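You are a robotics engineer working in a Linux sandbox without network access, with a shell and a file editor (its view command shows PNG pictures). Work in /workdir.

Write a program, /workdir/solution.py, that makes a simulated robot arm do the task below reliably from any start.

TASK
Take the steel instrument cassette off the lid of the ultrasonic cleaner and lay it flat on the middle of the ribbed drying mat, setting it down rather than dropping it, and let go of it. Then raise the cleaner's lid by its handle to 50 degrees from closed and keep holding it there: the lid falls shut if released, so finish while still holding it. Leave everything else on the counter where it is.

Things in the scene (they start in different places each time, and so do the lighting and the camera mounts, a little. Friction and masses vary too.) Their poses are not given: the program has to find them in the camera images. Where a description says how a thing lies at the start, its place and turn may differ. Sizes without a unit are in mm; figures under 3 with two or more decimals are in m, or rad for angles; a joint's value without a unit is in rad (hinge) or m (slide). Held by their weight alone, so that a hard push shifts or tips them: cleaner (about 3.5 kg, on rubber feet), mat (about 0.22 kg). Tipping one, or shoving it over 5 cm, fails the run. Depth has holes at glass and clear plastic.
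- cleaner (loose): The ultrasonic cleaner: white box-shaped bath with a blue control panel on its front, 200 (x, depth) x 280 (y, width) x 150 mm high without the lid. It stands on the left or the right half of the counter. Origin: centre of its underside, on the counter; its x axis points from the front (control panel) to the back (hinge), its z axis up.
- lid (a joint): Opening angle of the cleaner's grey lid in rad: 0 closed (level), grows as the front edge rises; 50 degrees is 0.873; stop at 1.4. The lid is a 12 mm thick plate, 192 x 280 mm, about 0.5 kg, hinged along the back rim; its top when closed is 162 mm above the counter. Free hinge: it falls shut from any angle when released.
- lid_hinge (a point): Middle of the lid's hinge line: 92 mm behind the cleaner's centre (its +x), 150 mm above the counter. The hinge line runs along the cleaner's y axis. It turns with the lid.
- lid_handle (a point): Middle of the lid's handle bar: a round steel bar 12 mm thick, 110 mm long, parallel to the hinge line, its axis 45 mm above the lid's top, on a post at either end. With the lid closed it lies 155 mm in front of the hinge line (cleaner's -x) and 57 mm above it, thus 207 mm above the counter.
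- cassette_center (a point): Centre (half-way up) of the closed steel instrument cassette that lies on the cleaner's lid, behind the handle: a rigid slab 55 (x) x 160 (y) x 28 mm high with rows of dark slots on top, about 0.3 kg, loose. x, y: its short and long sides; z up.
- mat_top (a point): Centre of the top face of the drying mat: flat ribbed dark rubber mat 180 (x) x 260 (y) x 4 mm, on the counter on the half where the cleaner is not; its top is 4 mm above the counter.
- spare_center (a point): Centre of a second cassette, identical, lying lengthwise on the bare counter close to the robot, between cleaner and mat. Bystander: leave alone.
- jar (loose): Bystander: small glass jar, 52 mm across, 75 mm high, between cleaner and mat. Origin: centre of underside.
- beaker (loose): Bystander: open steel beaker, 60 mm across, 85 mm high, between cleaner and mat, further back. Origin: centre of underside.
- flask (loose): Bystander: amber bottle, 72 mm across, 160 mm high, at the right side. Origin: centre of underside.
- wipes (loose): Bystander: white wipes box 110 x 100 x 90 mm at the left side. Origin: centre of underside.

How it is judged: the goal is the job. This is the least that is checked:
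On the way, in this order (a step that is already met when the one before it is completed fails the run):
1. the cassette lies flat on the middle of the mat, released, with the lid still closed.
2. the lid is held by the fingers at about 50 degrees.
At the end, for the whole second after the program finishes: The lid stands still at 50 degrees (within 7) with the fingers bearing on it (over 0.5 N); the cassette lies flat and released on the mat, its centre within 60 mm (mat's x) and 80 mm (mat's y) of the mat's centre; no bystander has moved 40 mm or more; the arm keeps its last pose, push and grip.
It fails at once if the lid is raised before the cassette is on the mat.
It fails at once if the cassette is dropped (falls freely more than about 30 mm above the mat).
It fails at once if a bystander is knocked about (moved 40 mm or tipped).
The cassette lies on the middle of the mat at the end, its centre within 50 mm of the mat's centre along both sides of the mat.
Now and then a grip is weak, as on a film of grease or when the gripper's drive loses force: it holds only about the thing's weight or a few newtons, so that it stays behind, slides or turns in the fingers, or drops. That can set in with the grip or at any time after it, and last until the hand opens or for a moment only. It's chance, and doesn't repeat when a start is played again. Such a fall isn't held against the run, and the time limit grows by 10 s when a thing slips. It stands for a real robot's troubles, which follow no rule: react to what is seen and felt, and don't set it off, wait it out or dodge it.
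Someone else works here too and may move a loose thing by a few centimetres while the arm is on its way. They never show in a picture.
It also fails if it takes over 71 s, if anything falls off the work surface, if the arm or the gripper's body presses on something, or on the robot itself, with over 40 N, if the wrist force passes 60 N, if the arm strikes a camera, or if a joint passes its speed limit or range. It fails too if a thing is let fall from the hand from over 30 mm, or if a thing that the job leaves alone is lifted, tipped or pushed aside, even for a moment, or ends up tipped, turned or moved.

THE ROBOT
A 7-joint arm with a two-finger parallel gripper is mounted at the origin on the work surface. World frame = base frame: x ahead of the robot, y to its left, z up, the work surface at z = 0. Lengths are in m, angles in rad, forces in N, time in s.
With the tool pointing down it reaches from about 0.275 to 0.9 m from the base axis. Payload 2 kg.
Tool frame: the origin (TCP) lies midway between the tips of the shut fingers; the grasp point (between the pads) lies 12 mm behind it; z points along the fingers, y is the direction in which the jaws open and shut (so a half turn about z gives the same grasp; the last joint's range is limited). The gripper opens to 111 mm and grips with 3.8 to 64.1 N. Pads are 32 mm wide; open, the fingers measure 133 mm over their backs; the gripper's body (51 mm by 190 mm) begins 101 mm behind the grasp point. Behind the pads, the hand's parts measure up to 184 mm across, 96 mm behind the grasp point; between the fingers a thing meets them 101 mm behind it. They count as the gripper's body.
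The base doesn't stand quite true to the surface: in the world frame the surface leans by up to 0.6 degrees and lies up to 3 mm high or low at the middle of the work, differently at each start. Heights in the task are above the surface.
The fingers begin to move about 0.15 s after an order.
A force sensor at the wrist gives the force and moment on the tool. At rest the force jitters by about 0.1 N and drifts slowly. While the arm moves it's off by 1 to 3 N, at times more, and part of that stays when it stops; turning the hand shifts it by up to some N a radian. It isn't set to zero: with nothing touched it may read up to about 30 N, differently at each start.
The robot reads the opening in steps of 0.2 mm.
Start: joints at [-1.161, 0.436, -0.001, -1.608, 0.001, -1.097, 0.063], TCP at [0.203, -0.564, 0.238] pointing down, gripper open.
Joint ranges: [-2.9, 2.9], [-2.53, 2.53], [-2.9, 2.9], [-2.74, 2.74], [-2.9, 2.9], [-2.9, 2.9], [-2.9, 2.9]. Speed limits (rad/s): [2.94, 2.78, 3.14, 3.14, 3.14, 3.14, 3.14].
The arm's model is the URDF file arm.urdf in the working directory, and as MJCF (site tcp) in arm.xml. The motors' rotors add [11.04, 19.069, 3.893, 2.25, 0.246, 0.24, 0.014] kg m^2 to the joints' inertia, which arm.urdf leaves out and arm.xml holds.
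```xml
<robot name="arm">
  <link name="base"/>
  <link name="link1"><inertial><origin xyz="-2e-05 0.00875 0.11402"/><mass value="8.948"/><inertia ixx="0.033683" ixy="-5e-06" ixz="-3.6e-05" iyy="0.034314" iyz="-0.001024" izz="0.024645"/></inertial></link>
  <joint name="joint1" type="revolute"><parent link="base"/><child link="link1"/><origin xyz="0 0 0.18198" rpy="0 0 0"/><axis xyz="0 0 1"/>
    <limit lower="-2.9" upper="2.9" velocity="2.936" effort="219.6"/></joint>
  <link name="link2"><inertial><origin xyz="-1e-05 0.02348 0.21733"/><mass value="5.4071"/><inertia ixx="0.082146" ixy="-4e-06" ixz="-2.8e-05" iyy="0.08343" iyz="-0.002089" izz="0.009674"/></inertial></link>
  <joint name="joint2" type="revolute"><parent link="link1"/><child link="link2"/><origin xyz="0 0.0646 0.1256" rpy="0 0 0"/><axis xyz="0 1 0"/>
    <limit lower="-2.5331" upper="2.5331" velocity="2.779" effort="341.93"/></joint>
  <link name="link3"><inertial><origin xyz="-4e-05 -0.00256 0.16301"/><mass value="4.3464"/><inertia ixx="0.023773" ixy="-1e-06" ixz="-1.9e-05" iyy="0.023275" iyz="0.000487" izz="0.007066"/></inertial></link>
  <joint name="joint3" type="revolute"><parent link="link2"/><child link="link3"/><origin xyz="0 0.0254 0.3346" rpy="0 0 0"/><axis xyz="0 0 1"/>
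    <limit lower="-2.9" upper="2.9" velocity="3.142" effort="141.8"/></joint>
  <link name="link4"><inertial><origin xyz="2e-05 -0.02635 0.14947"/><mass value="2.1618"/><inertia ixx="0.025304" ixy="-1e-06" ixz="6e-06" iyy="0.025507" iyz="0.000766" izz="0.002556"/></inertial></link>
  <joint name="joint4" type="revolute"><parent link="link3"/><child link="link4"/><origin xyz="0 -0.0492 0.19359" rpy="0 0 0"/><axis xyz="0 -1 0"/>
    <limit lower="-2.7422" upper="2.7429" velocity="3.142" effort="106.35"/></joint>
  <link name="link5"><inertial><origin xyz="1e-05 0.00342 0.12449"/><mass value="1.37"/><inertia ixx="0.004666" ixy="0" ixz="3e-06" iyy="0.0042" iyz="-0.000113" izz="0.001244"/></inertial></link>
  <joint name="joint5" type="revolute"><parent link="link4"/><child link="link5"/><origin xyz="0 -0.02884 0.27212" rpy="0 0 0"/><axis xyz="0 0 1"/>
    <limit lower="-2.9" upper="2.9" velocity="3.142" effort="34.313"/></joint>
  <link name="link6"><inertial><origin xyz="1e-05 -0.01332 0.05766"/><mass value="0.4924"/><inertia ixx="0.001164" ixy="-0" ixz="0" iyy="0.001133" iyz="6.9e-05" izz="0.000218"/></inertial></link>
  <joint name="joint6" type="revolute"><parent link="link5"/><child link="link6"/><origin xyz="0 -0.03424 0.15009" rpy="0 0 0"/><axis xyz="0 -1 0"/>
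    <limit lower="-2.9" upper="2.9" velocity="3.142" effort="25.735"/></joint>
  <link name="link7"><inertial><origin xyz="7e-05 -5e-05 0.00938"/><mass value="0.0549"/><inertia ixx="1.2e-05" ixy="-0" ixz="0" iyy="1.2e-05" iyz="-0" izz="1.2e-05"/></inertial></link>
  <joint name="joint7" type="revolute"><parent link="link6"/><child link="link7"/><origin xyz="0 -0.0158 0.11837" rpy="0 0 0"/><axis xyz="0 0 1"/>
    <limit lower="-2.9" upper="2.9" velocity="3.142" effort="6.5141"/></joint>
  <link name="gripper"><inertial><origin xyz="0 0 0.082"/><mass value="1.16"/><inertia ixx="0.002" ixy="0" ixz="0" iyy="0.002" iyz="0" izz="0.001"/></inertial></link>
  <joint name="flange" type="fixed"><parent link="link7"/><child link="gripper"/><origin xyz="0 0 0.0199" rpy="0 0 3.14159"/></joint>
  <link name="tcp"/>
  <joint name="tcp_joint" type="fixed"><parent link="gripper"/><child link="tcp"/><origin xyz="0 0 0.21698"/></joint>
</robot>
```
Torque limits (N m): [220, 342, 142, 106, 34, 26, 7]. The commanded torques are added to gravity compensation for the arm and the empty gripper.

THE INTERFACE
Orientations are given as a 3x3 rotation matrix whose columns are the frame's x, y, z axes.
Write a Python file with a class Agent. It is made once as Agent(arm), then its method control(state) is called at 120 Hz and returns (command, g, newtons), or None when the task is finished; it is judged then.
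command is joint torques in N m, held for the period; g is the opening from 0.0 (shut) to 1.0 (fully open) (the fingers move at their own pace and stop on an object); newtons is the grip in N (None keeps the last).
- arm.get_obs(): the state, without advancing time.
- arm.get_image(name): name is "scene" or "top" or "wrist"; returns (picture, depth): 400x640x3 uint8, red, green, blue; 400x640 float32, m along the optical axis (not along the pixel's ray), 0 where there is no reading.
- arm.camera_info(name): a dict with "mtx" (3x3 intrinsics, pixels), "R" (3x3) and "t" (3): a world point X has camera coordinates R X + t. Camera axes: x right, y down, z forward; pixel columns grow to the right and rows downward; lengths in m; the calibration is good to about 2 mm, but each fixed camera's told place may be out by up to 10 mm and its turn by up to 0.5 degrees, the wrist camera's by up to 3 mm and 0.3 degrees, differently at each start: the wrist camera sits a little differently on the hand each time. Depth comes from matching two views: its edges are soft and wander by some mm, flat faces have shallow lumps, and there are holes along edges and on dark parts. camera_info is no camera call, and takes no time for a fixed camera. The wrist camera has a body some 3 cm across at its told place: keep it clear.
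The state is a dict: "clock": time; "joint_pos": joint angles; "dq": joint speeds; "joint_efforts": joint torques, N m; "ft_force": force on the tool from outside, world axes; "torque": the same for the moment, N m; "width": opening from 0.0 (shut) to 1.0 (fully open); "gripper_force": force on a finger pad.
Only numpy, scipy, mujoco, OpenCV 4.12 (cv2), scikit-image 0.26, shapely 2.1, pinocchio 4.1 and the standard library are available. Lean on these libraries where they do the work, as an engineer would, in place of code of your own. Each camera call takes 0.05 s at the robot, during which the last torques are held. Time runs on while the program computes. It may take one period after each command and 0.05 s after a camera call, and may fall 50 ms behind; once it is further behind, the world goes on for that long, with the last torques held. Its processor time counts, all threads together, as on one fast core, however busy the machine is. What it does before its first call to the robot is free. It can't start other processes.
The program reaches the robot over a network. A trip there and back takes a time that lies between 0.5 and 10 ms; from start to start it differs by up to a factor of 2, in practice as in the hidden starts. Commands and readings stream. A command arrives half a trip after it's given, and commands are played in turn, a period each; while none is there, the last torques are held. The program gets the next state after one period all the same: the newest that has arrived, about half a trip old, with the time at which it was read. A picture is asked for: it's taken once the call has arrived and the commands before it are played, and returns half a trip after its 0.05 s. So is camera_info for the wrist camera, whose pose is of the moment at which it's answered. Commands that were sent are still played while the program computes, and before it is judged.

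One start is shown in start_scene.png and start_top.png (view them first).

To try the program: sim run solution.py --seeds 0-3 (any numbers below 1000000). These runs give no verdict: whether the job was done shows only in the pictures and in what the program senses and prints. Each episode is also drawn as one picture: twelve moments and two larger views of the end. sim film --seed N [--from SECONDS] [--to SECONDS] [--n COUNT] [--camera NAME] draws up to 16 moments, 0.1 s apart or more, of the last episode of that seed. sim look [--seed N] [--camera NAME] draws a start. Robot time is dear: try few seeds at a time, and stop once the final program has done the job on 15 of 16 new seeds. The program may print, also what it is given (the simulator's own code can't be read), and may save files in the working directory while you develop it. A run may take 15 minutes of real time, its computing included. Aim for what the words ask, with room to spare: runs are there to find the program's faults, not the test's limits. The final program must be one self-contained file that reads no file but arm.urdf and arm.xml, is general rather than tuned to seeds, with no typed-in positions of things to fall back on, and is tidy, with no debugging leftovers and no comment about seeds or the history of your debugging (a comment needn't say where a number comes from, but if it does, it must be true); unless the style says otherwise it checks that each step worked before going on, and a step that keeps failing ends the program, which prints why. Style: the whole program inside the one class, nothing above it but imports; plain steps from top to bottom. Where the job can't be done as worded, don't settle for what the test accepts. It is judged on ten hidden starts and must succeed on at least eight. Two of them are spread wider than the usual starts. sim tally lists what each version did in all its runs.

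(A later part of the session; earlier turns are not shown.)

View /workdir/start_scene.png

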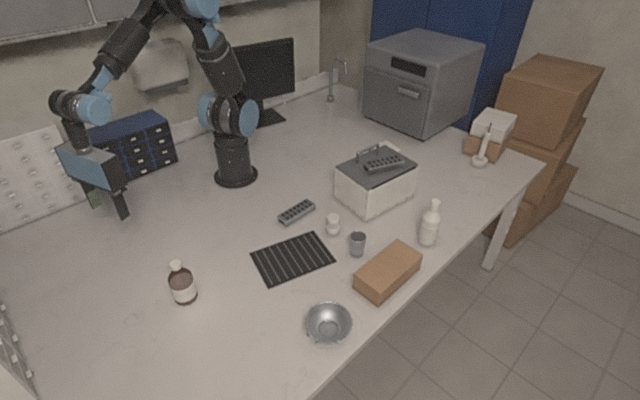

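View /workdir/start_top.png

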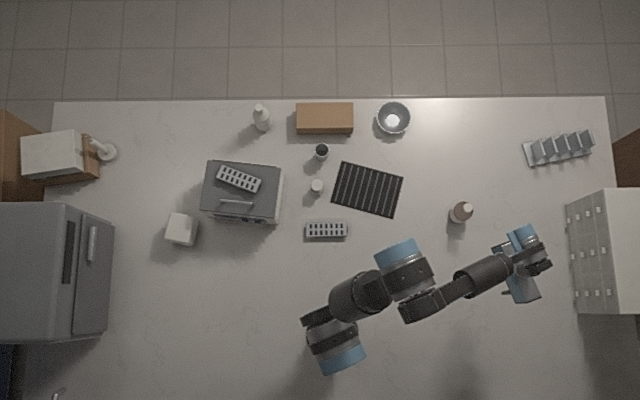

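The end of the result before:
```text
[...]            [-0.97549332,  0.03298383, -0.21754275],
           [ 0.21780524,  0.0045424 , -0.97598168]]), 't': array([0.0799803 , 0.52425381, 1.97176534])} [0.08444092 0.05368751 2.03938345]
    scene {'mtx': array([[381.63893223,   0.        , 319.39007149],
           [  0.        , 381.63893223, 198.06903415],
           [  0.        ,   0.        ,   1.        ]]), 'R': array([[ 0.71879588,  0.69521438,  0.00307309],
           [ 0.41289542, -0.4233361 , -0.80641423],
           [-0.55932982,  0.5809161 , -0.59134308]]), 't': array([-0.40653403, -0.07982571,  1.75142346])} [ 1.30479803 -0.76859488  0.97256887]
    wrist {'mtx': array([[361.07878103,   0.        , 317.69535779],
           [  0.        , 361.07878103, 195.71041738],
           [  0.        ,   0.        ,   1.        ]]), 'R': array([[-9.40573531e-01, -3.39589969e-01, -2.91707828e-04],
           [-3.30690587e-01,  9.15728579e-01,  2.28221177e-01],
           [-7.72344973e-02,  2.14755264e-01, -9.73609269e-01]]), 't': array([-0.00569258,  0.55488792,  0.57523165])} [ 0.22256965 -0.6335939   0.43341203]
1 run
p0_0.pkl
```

```bash
cd /workdir; cat > a.py <<'E'
import pickle,numpy as np,cv2,mujoco
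np.set_printoptions(precision=4,suppress=True)
d=pickle.load(open('data/p0_0.pkl','rb'))
m=mujoco.MjModel.from_xml_path('arm.xml');D=mujoco.MjData(m);D.qpos[:]=d['st']['joint_pos'];mujoco.mj_forward(m,D)
p=D.site_xpos[0];R=D.site_xmat[0].reshape(3,3);print(p,R, D.qfrc_bias)
c=d['wrist'][1];print('cam in tool',R.T@(-c['R'].T@c['t']-p),R.T@c['R'].T)
out=[]
for n in ['top','scene','wrist']:
    (im,z),c=d[n];v,u=np.mgrid[:400,:640];K=c['mtx']
    P=(np.dstack([(u-K[0,2])/K[0,0]*z,(v-K[1,2])/K[1,1]*z,z])-c['t'])@c['R']
    h=cv2.applyColorMap(np.clip((P[...,2]+.02)/.26*255,0,255).astype(np.uint8),cv2.COLORMAP_TURBO);h[z==0]=0
    if n=='top': 
        im=cv2.resize(im[80:280,160:480],(640,400));h=cv2.resize(h[80:280,160:480],(640,400),interpolation=0)
    out.append(np.hstack([im[...,::-1],h]))
cv2.imwrite('m.png',np.vstack(out))
E
python a.py
```

View /workdir/m.png

```text
[ 0.2033 -0.564   0.2378] [[ 0.339  -0.9408 -0.0005]
 [-0.9408 -0.339   0.0014]
 [-0.0015 -0.0001 -1.    ]] [  0.     -39.1805  -2.0587  13.8415  -0.6934  -0.0044   0.    ]
cam in tool [ 0.0717  0.0054 -0.1958] [[ 0.0006 -0.974  -0.2267]
 [ 1.      0.0007 -0.0001]
 [ 0.0002 -0.2267  0.974 ]]
```

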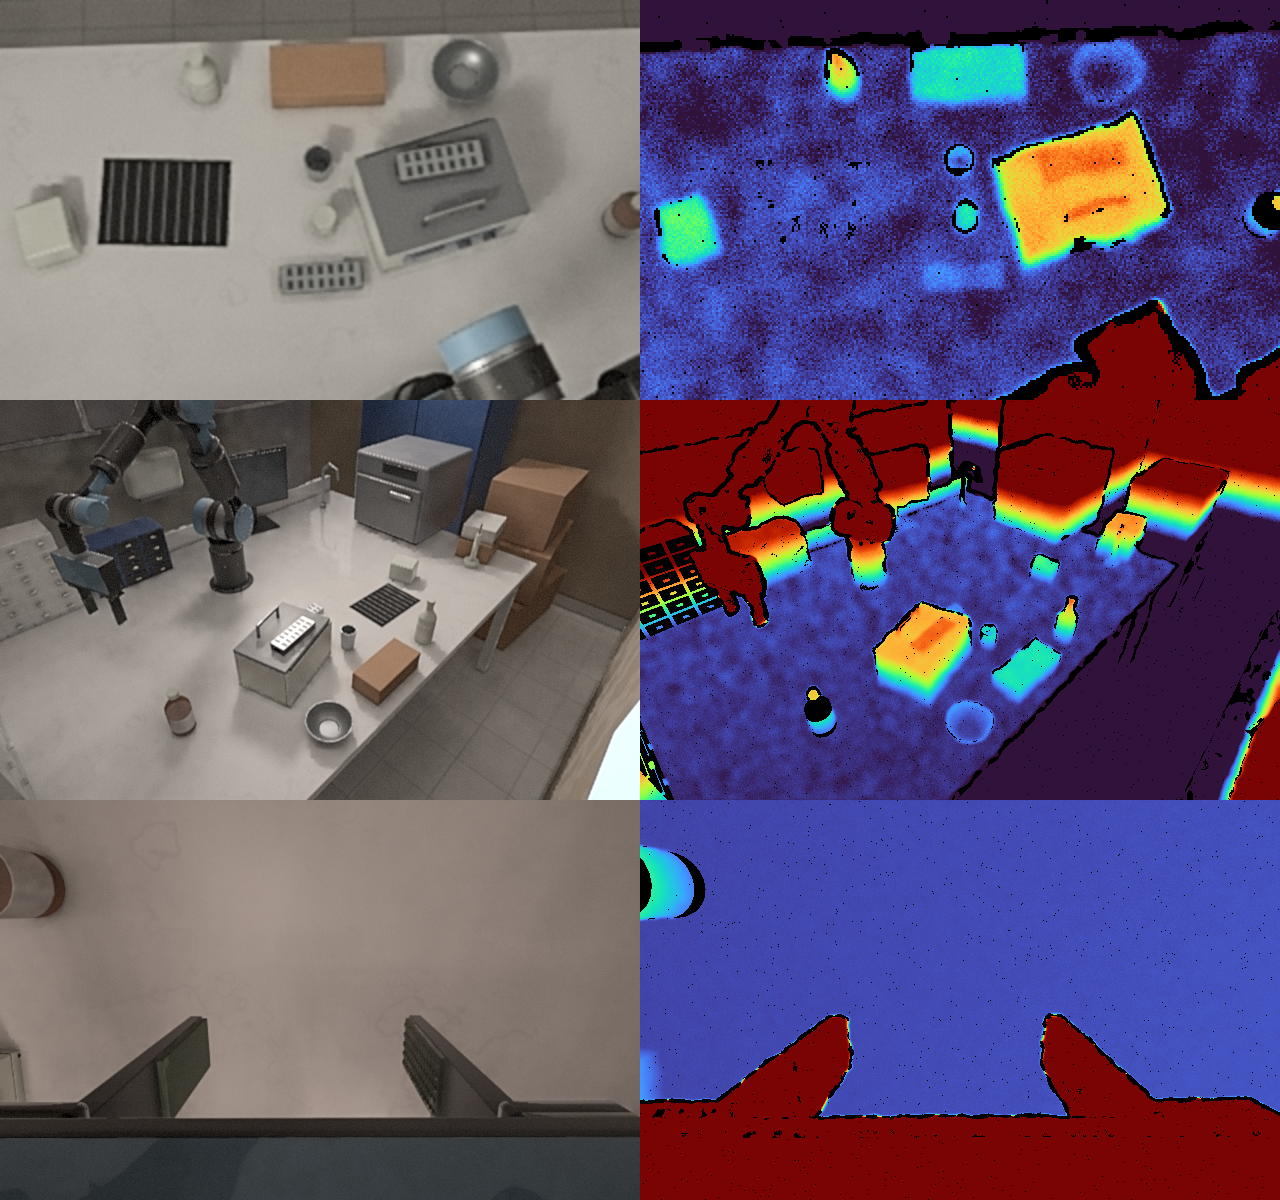

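```bash
cd /workdir; cat > base.py <<'E'
import cv2
import mujoco
import numpy as np
from scipy.spatial.transform import Rotation


class Base:
    DT = 1 / 120
    def __init__(self, arm):
        self.arm = arm
        self.model = mujoco.MjModel.from_xml_path("arm.xml")
        self.data = mujoco.MjData(self.model)
        self.steps = self.run()
        self.q_ref = None
        self.opening, self.newtons = 1.0, 30.0
        self.log=[]

    def control(self, state):
        self.state = state
        if self.q_ref is None:
            self.q_ref = np.array(state["joint_pos"]); self.dq_ref=np.zeros(7); self.integral=np.zeros(7)
            p,R,_=self.kinematics(self.q_ref)
            self.pose=np.r_[p,np.arctan2(R[1,0],R[0,0]),0]
        try: next(self.steps)
        except StopIteration: return None
        return self.torques(), self.opening, self.newtons

    def kinematics(self, q):
        self.data.qpos[:] = q
        mujoco.mj_kinematics(self.model, self.data)
        mujoco.mj_comPos(self.model, self.data)
        jac = np.zeros((6, 7))
        mujoco.mj_jacSite(self.model, self.data, jac[:3], jac[3:], 0)
        return self.data.site_xpos[0].copy(), self.data.site_xmat[0].reshape(3, 3).copy(), jac

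    def rotation(self, pose):
        return Rotation.from_euler("ZX", [pose[3], np.pi + pose[4]]).as_matrix()

    def solve(self, pose, q, n=2):
        goal=self.rotation(pose)
        W=np.array([1,1,.15,1,1,1,1.])
        for _ in range(n):
            p,R,J=self.kinematics(q)
            e=np.r_[pose[:3]-p, Rotation.from_matrix(goal@R.T).as_rotvec()]
            inv=(W[:,None]*J.T)@np.linalg.inv((J*W)@J.T+1e-5*np.eye(6))
            d=inv@e
            q=q+d/max(1,abs(d).max()/.2)
        return q

    def torques(self):
        q,dq=self.state['joint_pos'],self.state['dq']
        qn=self.solve(self.pose,self.q_ref)
        dqn=(qn-self.q_ref)/self.DT
        acc=np.clip((dqn-self.dq_ref)/self.DT,-12,12)
        e=self.q_ref-q-self.dq_ref*0.008
        self.q_ref,self.dq_ref=qn,dqn
        self.data.qpos[:]=q; self.data.qvel[:]=0
        mujoco.mj_forward(self.model,self.data)
        M=np.zeros((7,7)); mujoco.mj_fullM(self.model,M,self.data.qM) if hasattr(self.data,'qM') else mujoco.mj_fullM(self.model,self.data,M)
        w=20.
        self.integral=np.clip(self.integral+e*self.DT*4,-.02,.02)
        tau=M@(acc+w*w*(e+self.integral)+1.7*w*(dqn-dq))
        s=self.state
        self.log.append(np.r_[s['clock'],q,self.q_ref,dq,tau,s['ft_force'],s['torque'],s['width'],s['gripper_force'],self.data.site_xpos[0],self.pose])
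        return tau

    def move(self, goal, T):
        a=self.pose.copy(); n=int(T/self.DT)
        for i in range(1,n+1):
            s=i/n; s=s**3*(10-15*s+6*s*s)
            self.pose=a+s*(np.array(goal)-a)
            yield
    def wait(self,T):
        for _ in range(int(T/self.DT)): yield
E
cat > a.py <<'E'
from base import *
np.set_printoptions(precision=2,suppress=True,linewidth=200)
print(mujoco.__version__)
class A(Base):
    def run(s): yield
a=A(None)
q0=np.array([-1.161, 0.436, -0.001, -1.608, 0.001, -1.097, 0.063])
for cx,cy,yaw in [(.45,.18,0),(.45,-.18,.4),(.45,.25,-.4),(.55,.3,0),(.63,.36,.4),(.63,-.36,.4),(.68,-.4,-.3)]:
  for t0 in [15,25,35]:
    sg=np.sign(cy); ax=np.array([np.cos(yaw),np.sin(yaw),0]); h=np.array([cx,cy,.15])+.092*ax
    def pose(th):
        b=h+.1651*(-np.cos(th+.3524)*ax+np.sin(th+.3524)*np.array([0,0,1]))
        P=np.r_[b,yaw+sg*np.pi/2,sg*(th-np.radians(t0))]
        P[:3]+=.016*a.rotation(P)[:,2]; return P
    q=q0; s=np.array([.203,-.564,.3,-1.22,0]); g=pose(0)
    for u in np.linspace(0,1,60): q=a.solve(s+u*(g-s),q)
    qa=q; 
    for th in np.linspace(0,.873,30): q=a.solve(pose(th),q)
    print(cx,cy,yaw,t0,a.rotation(g)[:,2],qa,q,np.linalg.norm(a.kinematics(q)[0]-pose(.873)[:3]).round(3))
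E
python a.py
```

```text
3.10.0
0.45 0.18 0 15 [ 0.26 -0.   -0.97] [ 0.44  0.06  0.22 -2.34 -0.32 -0.56 -0.66] [ 0.16  0.59  0.25 -1.35  0.1  -1.79 -1.17] 0.0
0.45 0.18 0 25 [ 0.42 -0.   -0.91] [ 0.49  0.01  0.23 -2.51 -0.8  -0.4  -0.14] [ 0.17  0.48  0.25 -1.46  0.06 -1.61 -1.16] 0.0
0.45 0.18 0 35 [ 0.57 -0.   -0.82] [ 0.47  0.    0.24 -2.66 -1.58 -0.39  0.63] [ 0.19  0.37  0.24 -1.59  0.02 -1.43 -1.15] 0.0
0.45 -0.18 0.4 15 [ 0.24  0.1  -0.97] [-0.6   0.16  0.04 -2.14  0.32 -0.71  0.38] [-0.13  0.55  0.07 -1.47 -0.29 -1.68  1.17] 0.0
0.45 -0.18 0.4 25 [ 0.39  0.16 -0.91] [-0.75  0.15  0.05 -2.19  0.62 -0.69  0.01] [-0.17  0.45  0.08 -1.56 -0.24 -1.53  1.13] 0.0
0.45 -0.18 0.4 35 [ 0.53  0.22 -0.82] [-0.91  0.18  0.05 -2.23  0.91 -0.75 -0.39] [-0.23  0.35  0.09 -1.64 -0.17 -1.38  1.08] 0.0
0.45 0.25 -0.4 15 [ 0.24 -0.1  -0.97] [ 0.64  0.2   0.25 -2.17 -0.45 -0.76  0.04] [ 0.11  0.54  0.28 -1.4   0.28 -1.66 -0.82] 0.0
0.45 0.25 -0.4 25 [ 0.39 -0.16 -0.91] [ 0.74  0.2   0.26 -2.26 -0.74 -0.75  0.39] [ 0.15  0.45  0.28 -1.5   0.19 -1.52 -0.79] 0.0
0.45 0.25 -0.4 35 [ 0.53 -0.22 -0.82] [ 0.84  0.24  0.26 -2.33 -1.01 -0.82  0.73] [ 0.2   0.36  0.28 -1.59  0.11 -1.37 -0.73] 0.0
0.55 0.3 0 15 [ 0.26 -0.   -0.97] [ 0.52  0.3   0.24 -2.02 -0.4  -0.67 -0.54] [ 0.29  0.86  0.32 -0.83  0.08 -2.01 -0.99] 0.0
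0.55 0.3 0 25 [ 0.42 -0.   -0.91] [ 0.58  0.26  0.23 -2.18 -0.79 -0.53 -0.12] [ 0.28  0.73  0.33 -1.02  0.01 -1.8  -1.  ] 0.0
0.55 0.3 0 35 [ 0.57 -0.   -0.82] [ 0.62  0.26  0.21 -2.32 -1.36 -0.49  0.46] [ 0.29  0.61  0.33 -1.19 -0.05 -1.59 -0.98] 0.0
0.63 0.36 0.4 15 [ 0.24  0.1  -0.97] [ 0.42  0.42  0.26 -1.82 -0.26 -0.68 -1.14] [ 0.48  1.19  0.72 -0.1  -0.55 -2.45 -1.31] 0.032
0.63 0.36 0.4 25 [ 0.39  0.16 -0.91] [ 0.43  0.36  0.25 -2.   -0.5  -0.41 -0.9 ] [ 0.51  1.16  0.4  -0.12 -0.29 -2.3  -1.37] 0.002
0.63 0.36 0.4 35 [ 0.53  0.22 -0.82] [ 0.43  0.34  0.17 -2.2  -1.54 -0.15  0.09] [ 0.39  0.87  0.45 -0.72 -0.26 -1.85 -1.28] 0.0
0.63 -0.36 0.4 15 [ 0.24  0.1  -0.97] [-0.68  0.56  0.05 -1.53  0.25 -0.94  0.39] [-0.28  1.06  0.04 -0.52 -0.44 -2.04  0.81] 0.0
0.63 -0.36 0.4 25 [ 0.39  0.16 -0.91] [-0.78  0.54  0.07 -1.59  0.47 -0.87  0.16] [-0.32  0.92  0.03 -0.71 -0.31 -1.84  0.84] 0.0
0.63 -0.36 0.4 35 [ 0.53  0.22 -0.82] [-0.88  0.54  0.08 -1.64  0.72 -0.86 -0.1 ] [-0.36  0.81  0.03 -0.87 -0.2  -1.66  0.83] 0.0
0.68 -0.4 -0.3 15 [ 0.25 -0.08 -0.97] [-0.52  0.56 -0.01 -1.54  0.09 -0.78  1.29] [-0.46  1.32  0.25  0.13 -0.32 -2.43  1.4 ] 0.078
0.68 -0.4 -0.3 25 [ 0.4  -0.12 -0.91] [-0.54  0.5  -0.01 -1.7   0.22 -0.53  1.15] [-0.46  1.17  0.06 -0.17 -0.11 -2.16  1.41] 0.044
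0.68 -0.4 -0.3 35 [ 0.55 -0.17 -0.82] [-0.6   0.46  0.02 -1.82  0.53 -0.31  0.83] [-0.46  1.23  0.01  0.   -0.05 -2.16  1.39] 0.011
```

```bash
cd /workdir; cat > probe1.py <<'E'
E
cat base.py > probe1.py; cat >> probe1.py <<'E'

import pickle,glob
class Agent(Base):
    def cloud(s,n):
        c=s.arm.camera_info(n); im,z=s.arm.get_image(n); v,u=np.mgrid[:400,:640];K=c['mtx']
        s.shots.append((n,im,z,c,s.state,s.pose.copy()))
        return im,z,(np.dstack([(u-K[0,2])/K[0,0]*z,(v-K[1,2])/K[1,1]*z,z])-c['t'])@c['R']
    def run(s):
        s.shots=[]
        s.cloud('scene')
        im,z,P=s.cloud('top')
        area=(P[...,0]>.3)&(P[...,0]<.8)&(abs(P[...,1])<.6)
        def big(m):
            m=cv2.morphologyEx(m.astype(np.uint8),cv2.MORPH_CLOSE,np.ones((5,5)))
            m=cv2.morphologyEx(m,cv2.MORPH_OPEN,np.ones((9,9)))
            n,l,st,_=cv2.connectedComponentsWithStats(m); k=1+st[1:,4].argmax()
            return np.median(P[(l==k)&(z>0)],0)
        c=big(area&(P[...,2]>.13)&(P[...,2]<.22)); m=big(area&(abs(P[...,2])<.03)&(im.mean(2)<60))
        print(c,m)
        yaw=np.sign(c[1])*np.pi/2
        yield from s.move(s.pose+[0,0,.1,0,0],.7)
        yield from s.move([c[0],c[1],.40,yaw,0],2.8); yield from s.wait(.4); s.cloud('wrist')
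        yield from s.wait(.2)
        yield from s.move([c[0]+.03,c[1],.30,yaw,0],.9); yield from s.wait(.4); s.cloud('wrist')
        yield from s.wait(.2)
        yield from s.move([c[0]+.03,c[1],.235,yaw,0],.9); yield from s.wait(.4); s.cloud('wrist')
        s.opening=0
        yield from s.wait(1.5); s.cloud('wrist')
        s.opening=1
        yield from s.move([c[0]+.03,c[1],.30,yaw,0],.9)
        yield from s.move([m[0],m[1],.28,yaw,0],1.8); yield from s.wait(.4); s.cloud('wrist'); s.cloud('top');s.cloud('scene')
        yield from s.wait(.2)
        pickle.dump((s.shots,np.array(s.log)),open(f'data/p1_{len(glob.glob("data/p1*"))}.pkl','wb'))
E
sed -i 's/mujoco.mj_fullM(self.model,M,self.data.qM) if .*/mujoco.mj_fullM(self.model,self.data,M)/' probe1.py base.py
python -c "
import mujoco;print(mujoco.mj_fullM.__doc__)"; python -c "import matplotlib"; sim run probe1.py --seeds 1-2
```

```text
mj_fullM(m: mujoco._structs.MjModel, d: mujoco._structs.MjData, dst: typing.Annotated[numpy.typing.NDArray[numpy.float64], "[m, n]", "flags.writeable", "flags.c_contiguous"]) -> None

Convert sparse inertia matrix into full (i.e. dense) matrix.

seed 1: ran (13.47 s)
  peaks (forces smoothed over 0.04 s; joint_speed as a share of its limit): {'wrist_N': 5.15, 'joint_speed': 0.3}
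  printed:
    [ 0.56934097 -0.16212258  0.15506458] [ 0.59562814  0.37554684 -0.00318554]
seed 2: ran (13.47 s)
  peaks (forces smoothed over 0.04 s; joint_speed as a share of its limit): {'wrist_N': 5.14, 'joint_speed': 0.46}
  printed:
    [0.55731435 0.30381324 0.17689354] [ 0.60704111 -0.14468218  0.01040081]
seed 1 drawn, picture: /workdir/pics/film_3_1.png
seed 2 drawn, picture: /workdir/pics/film_3_2.png
2 run
Traceback (most recent call last):
  File "<string>", line 1, in <module>
    import matplotlib
ModuleNotFoundError: No module named 'matplotlib'
```

```bash
cd /workdir; cat > a.py <<'E'
import pickle,numpy as np,cv2
np.set_printoptions(precision=4,suppress=True,linewidth=200)
cols=[]
for f in [0,1]:
  shots,L=pickle.load(open(f'data/p1_{f}.pkl','rb'))
  out=[]
  for n,im,z,c,st,pose in shots:
    if n!='wrist':continue
    v,u=np.mgrid[:400,:640];K=c['mtx']
    P=(np.dstack([(u-K[0,2])/K[0,0]*z,(v-K[1,2])/K[1,1]*z,z])-c['t'])@c['R']
    lo=.14 if len(out)<4 else -.02
    h=cv2.applyColorMap(np.clip((P[...,2]-lo)/.09*255,0,255).astype(np.uint8),cv2.COLORMAP_TURBO);h[z==0]=0
    out.append(np.hstack([im[...,::-1],h]))
  cols.append(np.vstack(out))
  if f==1:
   for r in L[::20]: print('%.2f'%r[0],((r[8:15]-r[1:8])*1e3).round(1),r[29:32].round(1),r[35:37].round(2),((r[37:40]-r[40:43])*1e3).round(1), r[22:29].round(1))
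  print(np.sort(np.diff(L[:,0]))[-10:])
cv2.imwrite('m.png',cv2.resize(np.hstack(cols),None,fx=.8,fy=.8))
E
python a.py
```

View /workdir/m.png

```text
[0.0084 0.0084 0.0084 0.0084 0.0584 0.0584 0.0667 0.0667 0.1083 0.1583]
0.00 [ 0.1 -0.9 -0.1 -1.4 -0.1  2.1  0.1] [ 1.1 -7.2 -3.3] [1. 0.] [ 0.  0. -0.] [  38.7 -340.7   -9.   -42.5   -0.5    3.7    0. ]
0.27 [-0.1 -1.8  0.2  2.8 -0.3 -5.6  0.2] [ 1.2 -6.9 -5.2] [1. 0.] [ 0.2 -0.3 -2.1] [ -1.6 -25.9   0.6   6.5  -0.1  -1.    0. ]
0.43 [ -0.6  -3.4   1.1   6.6  -0.8 -11.7   0.7] [ 1.1 -7.3 -3.6] [1. 0.] [ 0.2 -0.5 -4.6] [-3.6 -3.5  2.8  3.1 -0.2 -0.5  0. ]
0.60 [ -0.4  -2.6   0.8   6.7  -1.3 -10.2   1.2] [ 1.3 -7.  -2.1] [1. 0.] [ 0.3 -0.2 -4.3] [-2.1  9.6  2.2 -3.  -0.2  0.1  0. ]
0.77 [-0.1 -0.5  0.3  2.  -1.5 -2.2  1.3] [ 1.2 -6.9 -2.8] [1. 0.] [ 0.3  0.3 -1.2] [-3.8  0.1  2.1 -1.  -0.4 -0.1  0. ]
0.93 [ 0.8  0.4 -0.  -1.2 -1.5  1.6  2.7] [ 0.6 -6.8 -3.5] [1. 0.] [0.  0.1 0.6] [ 7.9 -9.2  2.4 -0.4 -0.4 -0.3  0. ]
1.10 [ 1.9 -0.4 -0.1 -3.3 -1.5  2.5 11.6] [ 0.6 -7.6 -3.4] [1. 0.] [-0.3 -0.8  1. ] [  9.1 -13.3   2.2  -2.3  -0.5  -0.1   0.1]
1.27 [ 2.9 -1.4 -0.1 -3.  -0.5  4.1 13.3] [ 0.9 -7.5 -2.9] [1. 0.] [-1.4 -0.5  0.4] [ 10.1 -13.1   2.5  -2.1  -0.4   0.4   0.2]
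1.43 [ 4.6 -2.4  0.  -3.1 -0.1  3.4 13.6] [ 1.9 -6.9 -4.1] [1. 0.] [-2.3 -1.4 -0.1] [ 13.5 -10.5   2.9  -2.1  -0.4   0.3   0.2]
1.60 [ 6.6 -2.9  0.1 -3.2 -0.1  1.1 16.5] [ 0.2 -6.7 -4.1] [1. 0.] [-2.8 -2.7 -0.4] [12.6 -5.9  2.3 -2.  -0.4  0.3  0.2]
1.77 [ 8.5 -3.1  0.3 -2.8 -0.2 -1.2 22.6] [ 0.1 -7.2 -3.3] [1. 0.] [-3.  -4.  -0.6] [11.8 -6.5  3.1 -0.9 -0.4 -0.   0.2]
1.93 [10.  -2.6  0.5 -1.8 -0.3 -5.2 28.6] [ 1.7 -7.2 -3.7] [1. 0.] [-2.7 -5.4 -0.7] [ 9.   1.   2.5 -0.7 -0.5 -0.5  0.2]
2.10 [11.  -1.7  0.7 -0.3 -0.2 -3.7 32.9] [ 0.8 -7.2 -3.1] [1. 0.] [-3.4 -5.2 -0.8] [ 7.1  2.2  3.  -0.4 -0.4 -0.4  0.3]
2.27 [10.9 -0.2  0.8  3.4  0.1 -3.1 34.7] [ 1.5 -7.4 -2.8] [1. 0.] [-4.5 -4.4 -1.5] [ 2.7  5.   2.2  3.5 -0.5 -0.4  0.3]
2.43 [10.2  2.1  0.9  4.4  0.  -2.9 33.6] [ 0.4 -8.2 -3.2] [1. 0.] [-4.3 -4.3 -0.7] [-0.2 15.3  2.4  2.4 -0.5 -0.4  0.2]
2.60 [ 8.6  2.7  0.8  4.7 -0.1 -2.3 30. ] [ 0.6 -6.8 -3. ] [1. 0.] [-3.8 -3.8 -0.4] [-1.7 11.8  2.1  1.9 -0.5 -0.4  0.2]
2.77 [ 6.8  2.7  0.6  4.8 -0.2 -1.9 24.4] [ 0.3 -7.3 -2.7] [1. 0.] [-3.2 -3.1 -0.5] [-4.5  4.4  1.5  1.7 -0.6 -0.4  0.2]
2.93 [ 4.8  2.4  0.4  4.1 -0.2 -1.6 17.7] [ 0.5 -7.1 -2.5] [1. 0.] [-2.3 -2.3 -0.3] [-4.1  4.5  1.5  0.7 -0.5 -0.4  0.2]
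3.10 [ 2.9  1.8  0.3  3.  -0.2 -1.  10.9] [ 0.6 -7.3 -3.2] [1. 0.] [-1.6 -1.4 -0.2] [-3.7  0.2  1.6  0.4 -0.6 -0.4  0.1]
3.27 [ 1.2  0.9  0.1  1.6 -0.1 -0.5  4.5] [ 0.7 -7.2 -3.5] [1. 0.] [-0.8 -0.6 -0.1] [-4.3 -0.6  1.6  0.1 -0.6 -0.3  0.1]
3.43 [ 0.2  0.2  0.1  0.4  0.   0.  -0.7] [ 0.5 -7.3 -3.1] [1. 0.] [-0.2 -0.1 -0. ] [ 1.   6.3  1.5  0.6 -0.5 -0.3  0.1]
3.60 [-0.4 -0.1  0.  -0.3  0.   0.2 -3. ] [ 0.7 -7.4 -3.6] [1. 0.] [0.1 0.2 0. ] [ 3.   5.3  2.   1.1 -0.5 -0.4  0.1]
3.77 [-0.4 -0.2 -0.1 -0.3  0.   0.2 -3. ] [ 0.4 -7.3 -3.6] [1. 0.] [0.2 0.2 0. ] [ 1.7  5.8  1.7  1.3 -0.5 -0.4  0.1]
3.93 [-0.4 -0.2 -0.1 -0.3  0.   0.2 -3. ] [ 0.4 -7.3 -3.3] [1. 0.] [0.2 0.2 0. ] [-0.2  2.9  2.1  1.  -0.5 -0.4  0.1]
4.16 [-0.4 -0.2 -0.1 -0.3  0.   0.2 -3. ] [ 0.5 -7.5 -3.4] [1. 0.] [0.2 0.2 0. ] [-0.7  2.3  1.7  0.7 -0.5 -0.3  0.1]
4.33 [-0.3  0.1 -0.1 -1.   0.   1.2 -2.9] [ 0.5 -7.4 -2.9] [1. 0.] [0.  0.2 0.4] [-0.8 14.2  1.6 -3.5 -0.5  0.3  0. ]
4.49 [ 0.7  1.4 -0.3 -3.4 -0.2  7.8 -1.2] [ 0.2 -7.1 -2.1] [1. 0.] [-1.5  0.1  2.2] [ 4.7 22.   1.4 -4.  -0.4  0.8  0.1]
4.66 [ 0.8  3.  -0.7 -4.4  0.   9.   3. ] [ 1.1 -7.9 -3.2] [1. 0.] [-1.4  0.1  3.6] [ 2.5 16.  -0.4 -1.9 -0.5  0.5  0.1]
4.83 [ 0.7  3.6 -0.9 -3.7  0.1  7.9  6.2] [ 0.8 -7.1 -3.9] [1. 0.] [-1.1  0.2  3.6] [ 3.1 -2.7 -1.1  0.2 -0.5  0.1  0.1]
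4.99 [ 0.3  2.2 -1.  -1.6  0.2  4.1  2.9] [ 0.4 -7.8 -3.7] [1. 0.] [-0.5  0.4  2. ] [  2.2 -12.7  -2.9   0.6  -0.5  -0.    0.1]
5.16 [ 0.1  0.2 -0.5  0.1  0.2  0.1  0.3] [ 0.6 -7.5 -3. ] [1. 0.] [0.  0.2 0.1] [ 3.1  3.3 -1.7 -0.9 -0.5  0.3  0.1]
5.33 [-0.1 -0.5 -0.2  0.4  0.2 -1.  -0.5] [ 0.4 -7.3 -2.8] [1. 0.] [ 0.2  0.1 -0.5] [ 2.7  5.7 -2.3 -1.4 -0.5  0.3  0.1]
5.49 [-0.1 -0.5  0.   0.4  0.2 -1.  -0.5] [ 0.7 -7.4 -3.2] [1. 0.] [ 0.1 -0.  -0.4] [ 2.   2.1 -1.9 -0.7 -0.5  0.3  0.1]
5.71 [-0.1 -0.4  0.   0.5  0.2 -1.  -0.5] [ 0.5 -7.4 -3.1] [1. 0.] [ 0.1 -0.  -0.5] [ 1.1 -1.8 -2.4 -0.4 -0.5  0.2  0.1]
5.88 [-0.1 -0.2  0.   0.   0.2 -0.3 -0.5] [ 0.4 -7.5 -2.8] [1. 0.] [ 0.1 -0.  -0.1] [-0.1  6.9 -2.6 -2.7 -0.5  0.5  0.1]
6.04 [ 0.1  1.  -0.1 -1.9 -0.   3.2 -0.2] [ 0.7 -7.8 -2.4] [1. 0.] [-0.2  0.   1.4] [ 3.5  9.9 -1.9 -3.6 -0.4  0.6  0.1]
6.21 [ 0.2  1.7 -0.1 -3.4 -0.7  5.2  0.5] [ 0.3 -7.2 -2.7] [1. 0.] [-0.1  0.2  2.4] [ 1.6  9.5 -2.3 -1.9 -0.6  0.5  0.1]
6.38 [ 0.1  1.8 -0.1 -3.4 -0.3  5.2  1.4] [ 0.1 -7.  -3.5] [1. 0.] [0.  0.  2.4] [ 2.3 -0.2 -2.2 -0.2 -0.5  0.2  0.1]
6.54 [ 0.1  1.1 -0.1 -1.7 -0.1  2.8  2. ] [ 0.4 -7.3 -3.7] [1. 0.] [-0.  -0.   1.3] [ 2.9 -3.1 -2.4  0.5 -0.5  0.1  0.1]
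6.71 [-0.   0.1  0.   0.   0.  -0.  -0.6] [ 0.3 -7.5 -2.9] [1. 0.] [-0. -0.  0.] [ 2.4  4.9 -1.5 -1.2 -0.4  0.3  0.1]
6.88 [-0.  -0.3  0.   0.4  0.  -0.7 -1.1] [ 0.5 -7.3 -3.1] [1. 0.] [ 0.   0.  -0.3] [ 3.1  4.9 -2.1 -0.9 -0.5  0.3  0.1]
7.04 [-0.1 -0.3  0.1  0.4  0.  -0.7 -1.1] [ 0.5 -7.4 -3.1] [1. 0.] [ 0.   0.  -0.3] [ 2.7  5.  -2.3 -1.1 -0.5  0.3  0.1]
7.27 [-0.1 -0.3  0.1  0.4  0.  -0.7 -1.1] [ 0.7 -7.4 -3. ] [1. 0.] [ 0.   0.  -0.3] [ 2.1  4.  -1.7 -0.4 -0.5  0.2  0.1]
7.43 [-0.1 -0.3  0.1  0.4  0.  -0.7 -1.1] [ 0.8 -7.3 -2.9] [0.8 0. ] [ 0.   0.  -0.3] [ 2.1 -1.7 -2.3 -0.1 -0.5  0.2  0.1]
7.60 [-0.1 -0.3  0.1  0.4  0.  -0.7 -1.1] [ 0.6 -7.3 -3. ] [0.37 0.  ] [ 0.   0.  -0.3] [ 1.6 -3.7 -1.9  0.4 -0.5  0.1  0.1]
7.77 [-0.1 -0.3  0.1  0.4  0.3 -0.7 -1.1] [ 0.5 -7.4 -3. ] [0.03 0.  ] [-0.  -0.1 -0.3] [ 2.3 -5.3 -1.6  0.6 -0.5  0.1  0.1]
7.93 [-0.1 -0.3  0.1  0.4  0.3 -0.7 -1.1] [ 0.7 -7.3 -2.9] [0. 0.] [-0.  -0.1 -0.3] [ 0.9 -4.8 -1.9  1.  -0.5  0.1  0.1]
8.10 [-0.1 -0.2  0.1  0.4  0.3 -0.7 -1.1] [ 0.5 -7.4 -3. ] [0. 0.] [ 0.  -0.1 -0.3] [ 0.9 -6.6 -1.7  1.5 -0.5 -0.   0.1]
8.27 [-0.1 -0.1  0.1  0.3  0.3 -0.7 -1.1] [ 0.6 -7.5 -3.3] [0. 0.] [ 0.1 -0.1 -0.1] [-0.7 -9.2 -1.6  1.9 -0.5 -0.1  0.1]
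8.43 [-0.1 -0.   0.1  0.2  0.3 -0.7 -1.1] [ 0.6 -7.2 -3. ] [0. 0.] [ 0.1 -0.1 -0.1] [ 0.  -3.1 -1.4  1.5 -0.4 -0.1  0. ]
8.60 [-0.1 -0.   0.1  0.   0.3 -0.7 -1.1] [ 0.4 -7.3 -3.1] [0. 0.] [ 0.2 -0.1 -0. ] [-0.1 -4.4 -1.4  1.3 -0.4 -0.2  0. ]
8.82 [-0.1 -0.2  0.1  0.4  0.3 -1.7 -1.2] [ 0.4 -7.8 -3.4] [0. 0.] [ 0.4 -0.2 -0.3] [ -0.2 -14.3  -1.5   3.2  -0.4  -0.6   0. ]
8.98 [-0.3 -1.   0.5  1.6  0.9 -3.6 -1.6] [ 0.3 -7.5 -4. ] [0.2 0. ] [ 0.3 -0.4 -1.2] [ -2.3 -13.   -0.7   3.5  -0.2  -0.5   0. ]
9.15 [-0.5 -1.8  1.2  3.2  1.9 -5.5 -2.5] [ 0.7 -7.5 -3.1] [0.63 0.  ] [-0.  -1.  -2.2] [-3.2 -5.8  2.6  2.2  0.1 -0.4  0. ]
9.32 [-0.3 -1.5  1.1  3.3  2.8 -5.  -3.3] [ 0.5 -7.3 -3.1] [0.97 0.  ] [-0.2 -1.3 -2.1] [-1.9 -1.1  2.3  0.1  0.4 -0.2 -0. ]
9.48 [-0.1 -0.6  0.4  1.6  3.1 -2.  -3.7] [ 0.5 -7.4 -2.9] [1. 0.] [-0.3 -1.2 -0.8] [-2.7 -0.5  2.7 -0.3  0.6 -0.1 -0. ]
9.65 [ 0.1  0.1  0.  -0.1  1.3  0.5 -3.6] [ 0.6 -7.6 -3.2] [1. 0.] [-0.2 -0.5  0.2] [ 2.  -8.   2.4  1.4  0.5 -0.3 -0. ]
9.82 [ 2.3 -0.3 -0.1 -3.  -0.3  3.   7.3] [ 1.1 -8.5 -2.8] [1. 0.] [ 0.1 -1.4  1. ] [ 19.1 -13.3   4.   -3.5   0.7   0.2   0.1]
9.98 [ 5.6 -1.3 -0.  -4.  -0.4  5.9 23. ] [ 0.8 -8.1 -3.5] [1. 0.] [-0.9 -3.2  0.7] [ 22.4 -12.6   3.6  -2.8   0.7   0.4   0.2]
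10.15 [10.1 -1.7  0.2 -3.8 -0.7  3.4 25.8] [ 0.7 -8.9 -2.1] [1. 0.] [-0.1 -6.   0.5] [23.  -1.7  3.7 -1.   0.6  0.3  0.2]
10.32 [13.8 -0.7  0.6 -2.  -2.5  1.2 28.6] [ 1.5 -9.3 -3. ] [1. 0.] [ 0.4 -7.8  0.3] [15.4  8.4  3.4  0.6  0.1  0.2  0.3]
10.48 [15.5  2.9  0.9  3.6 -5.5 -1.5 33.6] [ 1.3 -8.4 -3.1] [1. 0.] [-0.3 -8.3  0.1] [ 3.8 27.5  2.5  5.3 -0.6  0.   0.3]
10.65 [14.3  5.1  1.2  7.6 -3.4 -7.1 33.3] [ 0.9 -7.4 -3.8] [1. 0.] [ 1.1 -8.5  0. ] [-5.8 18.4  1.9  4.1 -0.6 -0.6  0.2]
10.82 [10.9  6.   0.9  9.3 -1.7 -5.4 27.3] [-0.6 -5.8 -3.4] [1. 0.] [ 0.5 -7.6  0.2] [-11.6   5.5   0.9   1.7  -0.7  -0.5   0.2]
10.98 [ 6.5  5.3  0.6  8.5 -1.  -3.5 17.9] [ 0.6 -6.9 -2.7] [1. 0.] [-0.3 -5.2  0.2] [-15.   -8.6   0.2  -0.4  -0.7  -0.5   0.1]
11.15 [ 2.6  3.   0.3  5.1 -0.6 -1.7  8.1] [ 0.7 -6.6 -3.6] [1. 0.] [-0.5 -2.5  0. ] [-10.9  -8.8   1.2  -1.5  -0.6  -0.4   0.1]
11.32 [-0.1  0.5  0.1  1.  -0.2 -0.1  0.2] [ 0.6 -6.5 -3.1] [1. 0.] [-0.4 -0.2 -0. ] [-4.6 -1.7  0.9 -0.4 -0.6 -0.4  0.1]
11.48 [-1.  -0.5  0.  -0.8  0.1  0.6 -3.3] [ 0.7 -7.6 -3. ] [1. 0.] [-0.2  0.7 -0. ] [ 2.3  6.   2.1  1.1 -0.5 -0.3  0.1]
11.65 [-1.  -0.5  0.  -0.9  0.1  0.6 -3.4] [ 0.7 -7.6 -3.3] [1. 0.] [-0.2  0.7 -0. ] [-1.3  3.6  2.2  0.8 -0.5 -0.3  0.1]
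11.82 [-0.9 -0.6 -0.  -0.9  0.5  0.6 -3.4] [ 0.5 -7.6 -3.3] [1. 0.] [-0.1  0.5  0. ] [-3.3 -0.2  1.7  0.4 -0.5 -0.3  0.1]
12.14 [ 0.1 -0.6 -0.  -0.9  0.5  0.6 -3.4] [ 0.4 -7.7 -3.3] [1. 0.] [ 0.3 -0.1 -0. ] [ 0.6 -3.9  1.9 -0.7 -0.4 -0.3  0.1]
[0.0084 0.0084 0.0084 0.0084 0.0583 0.0584 0.0667 0.0667 0.1083 0.1666]
```

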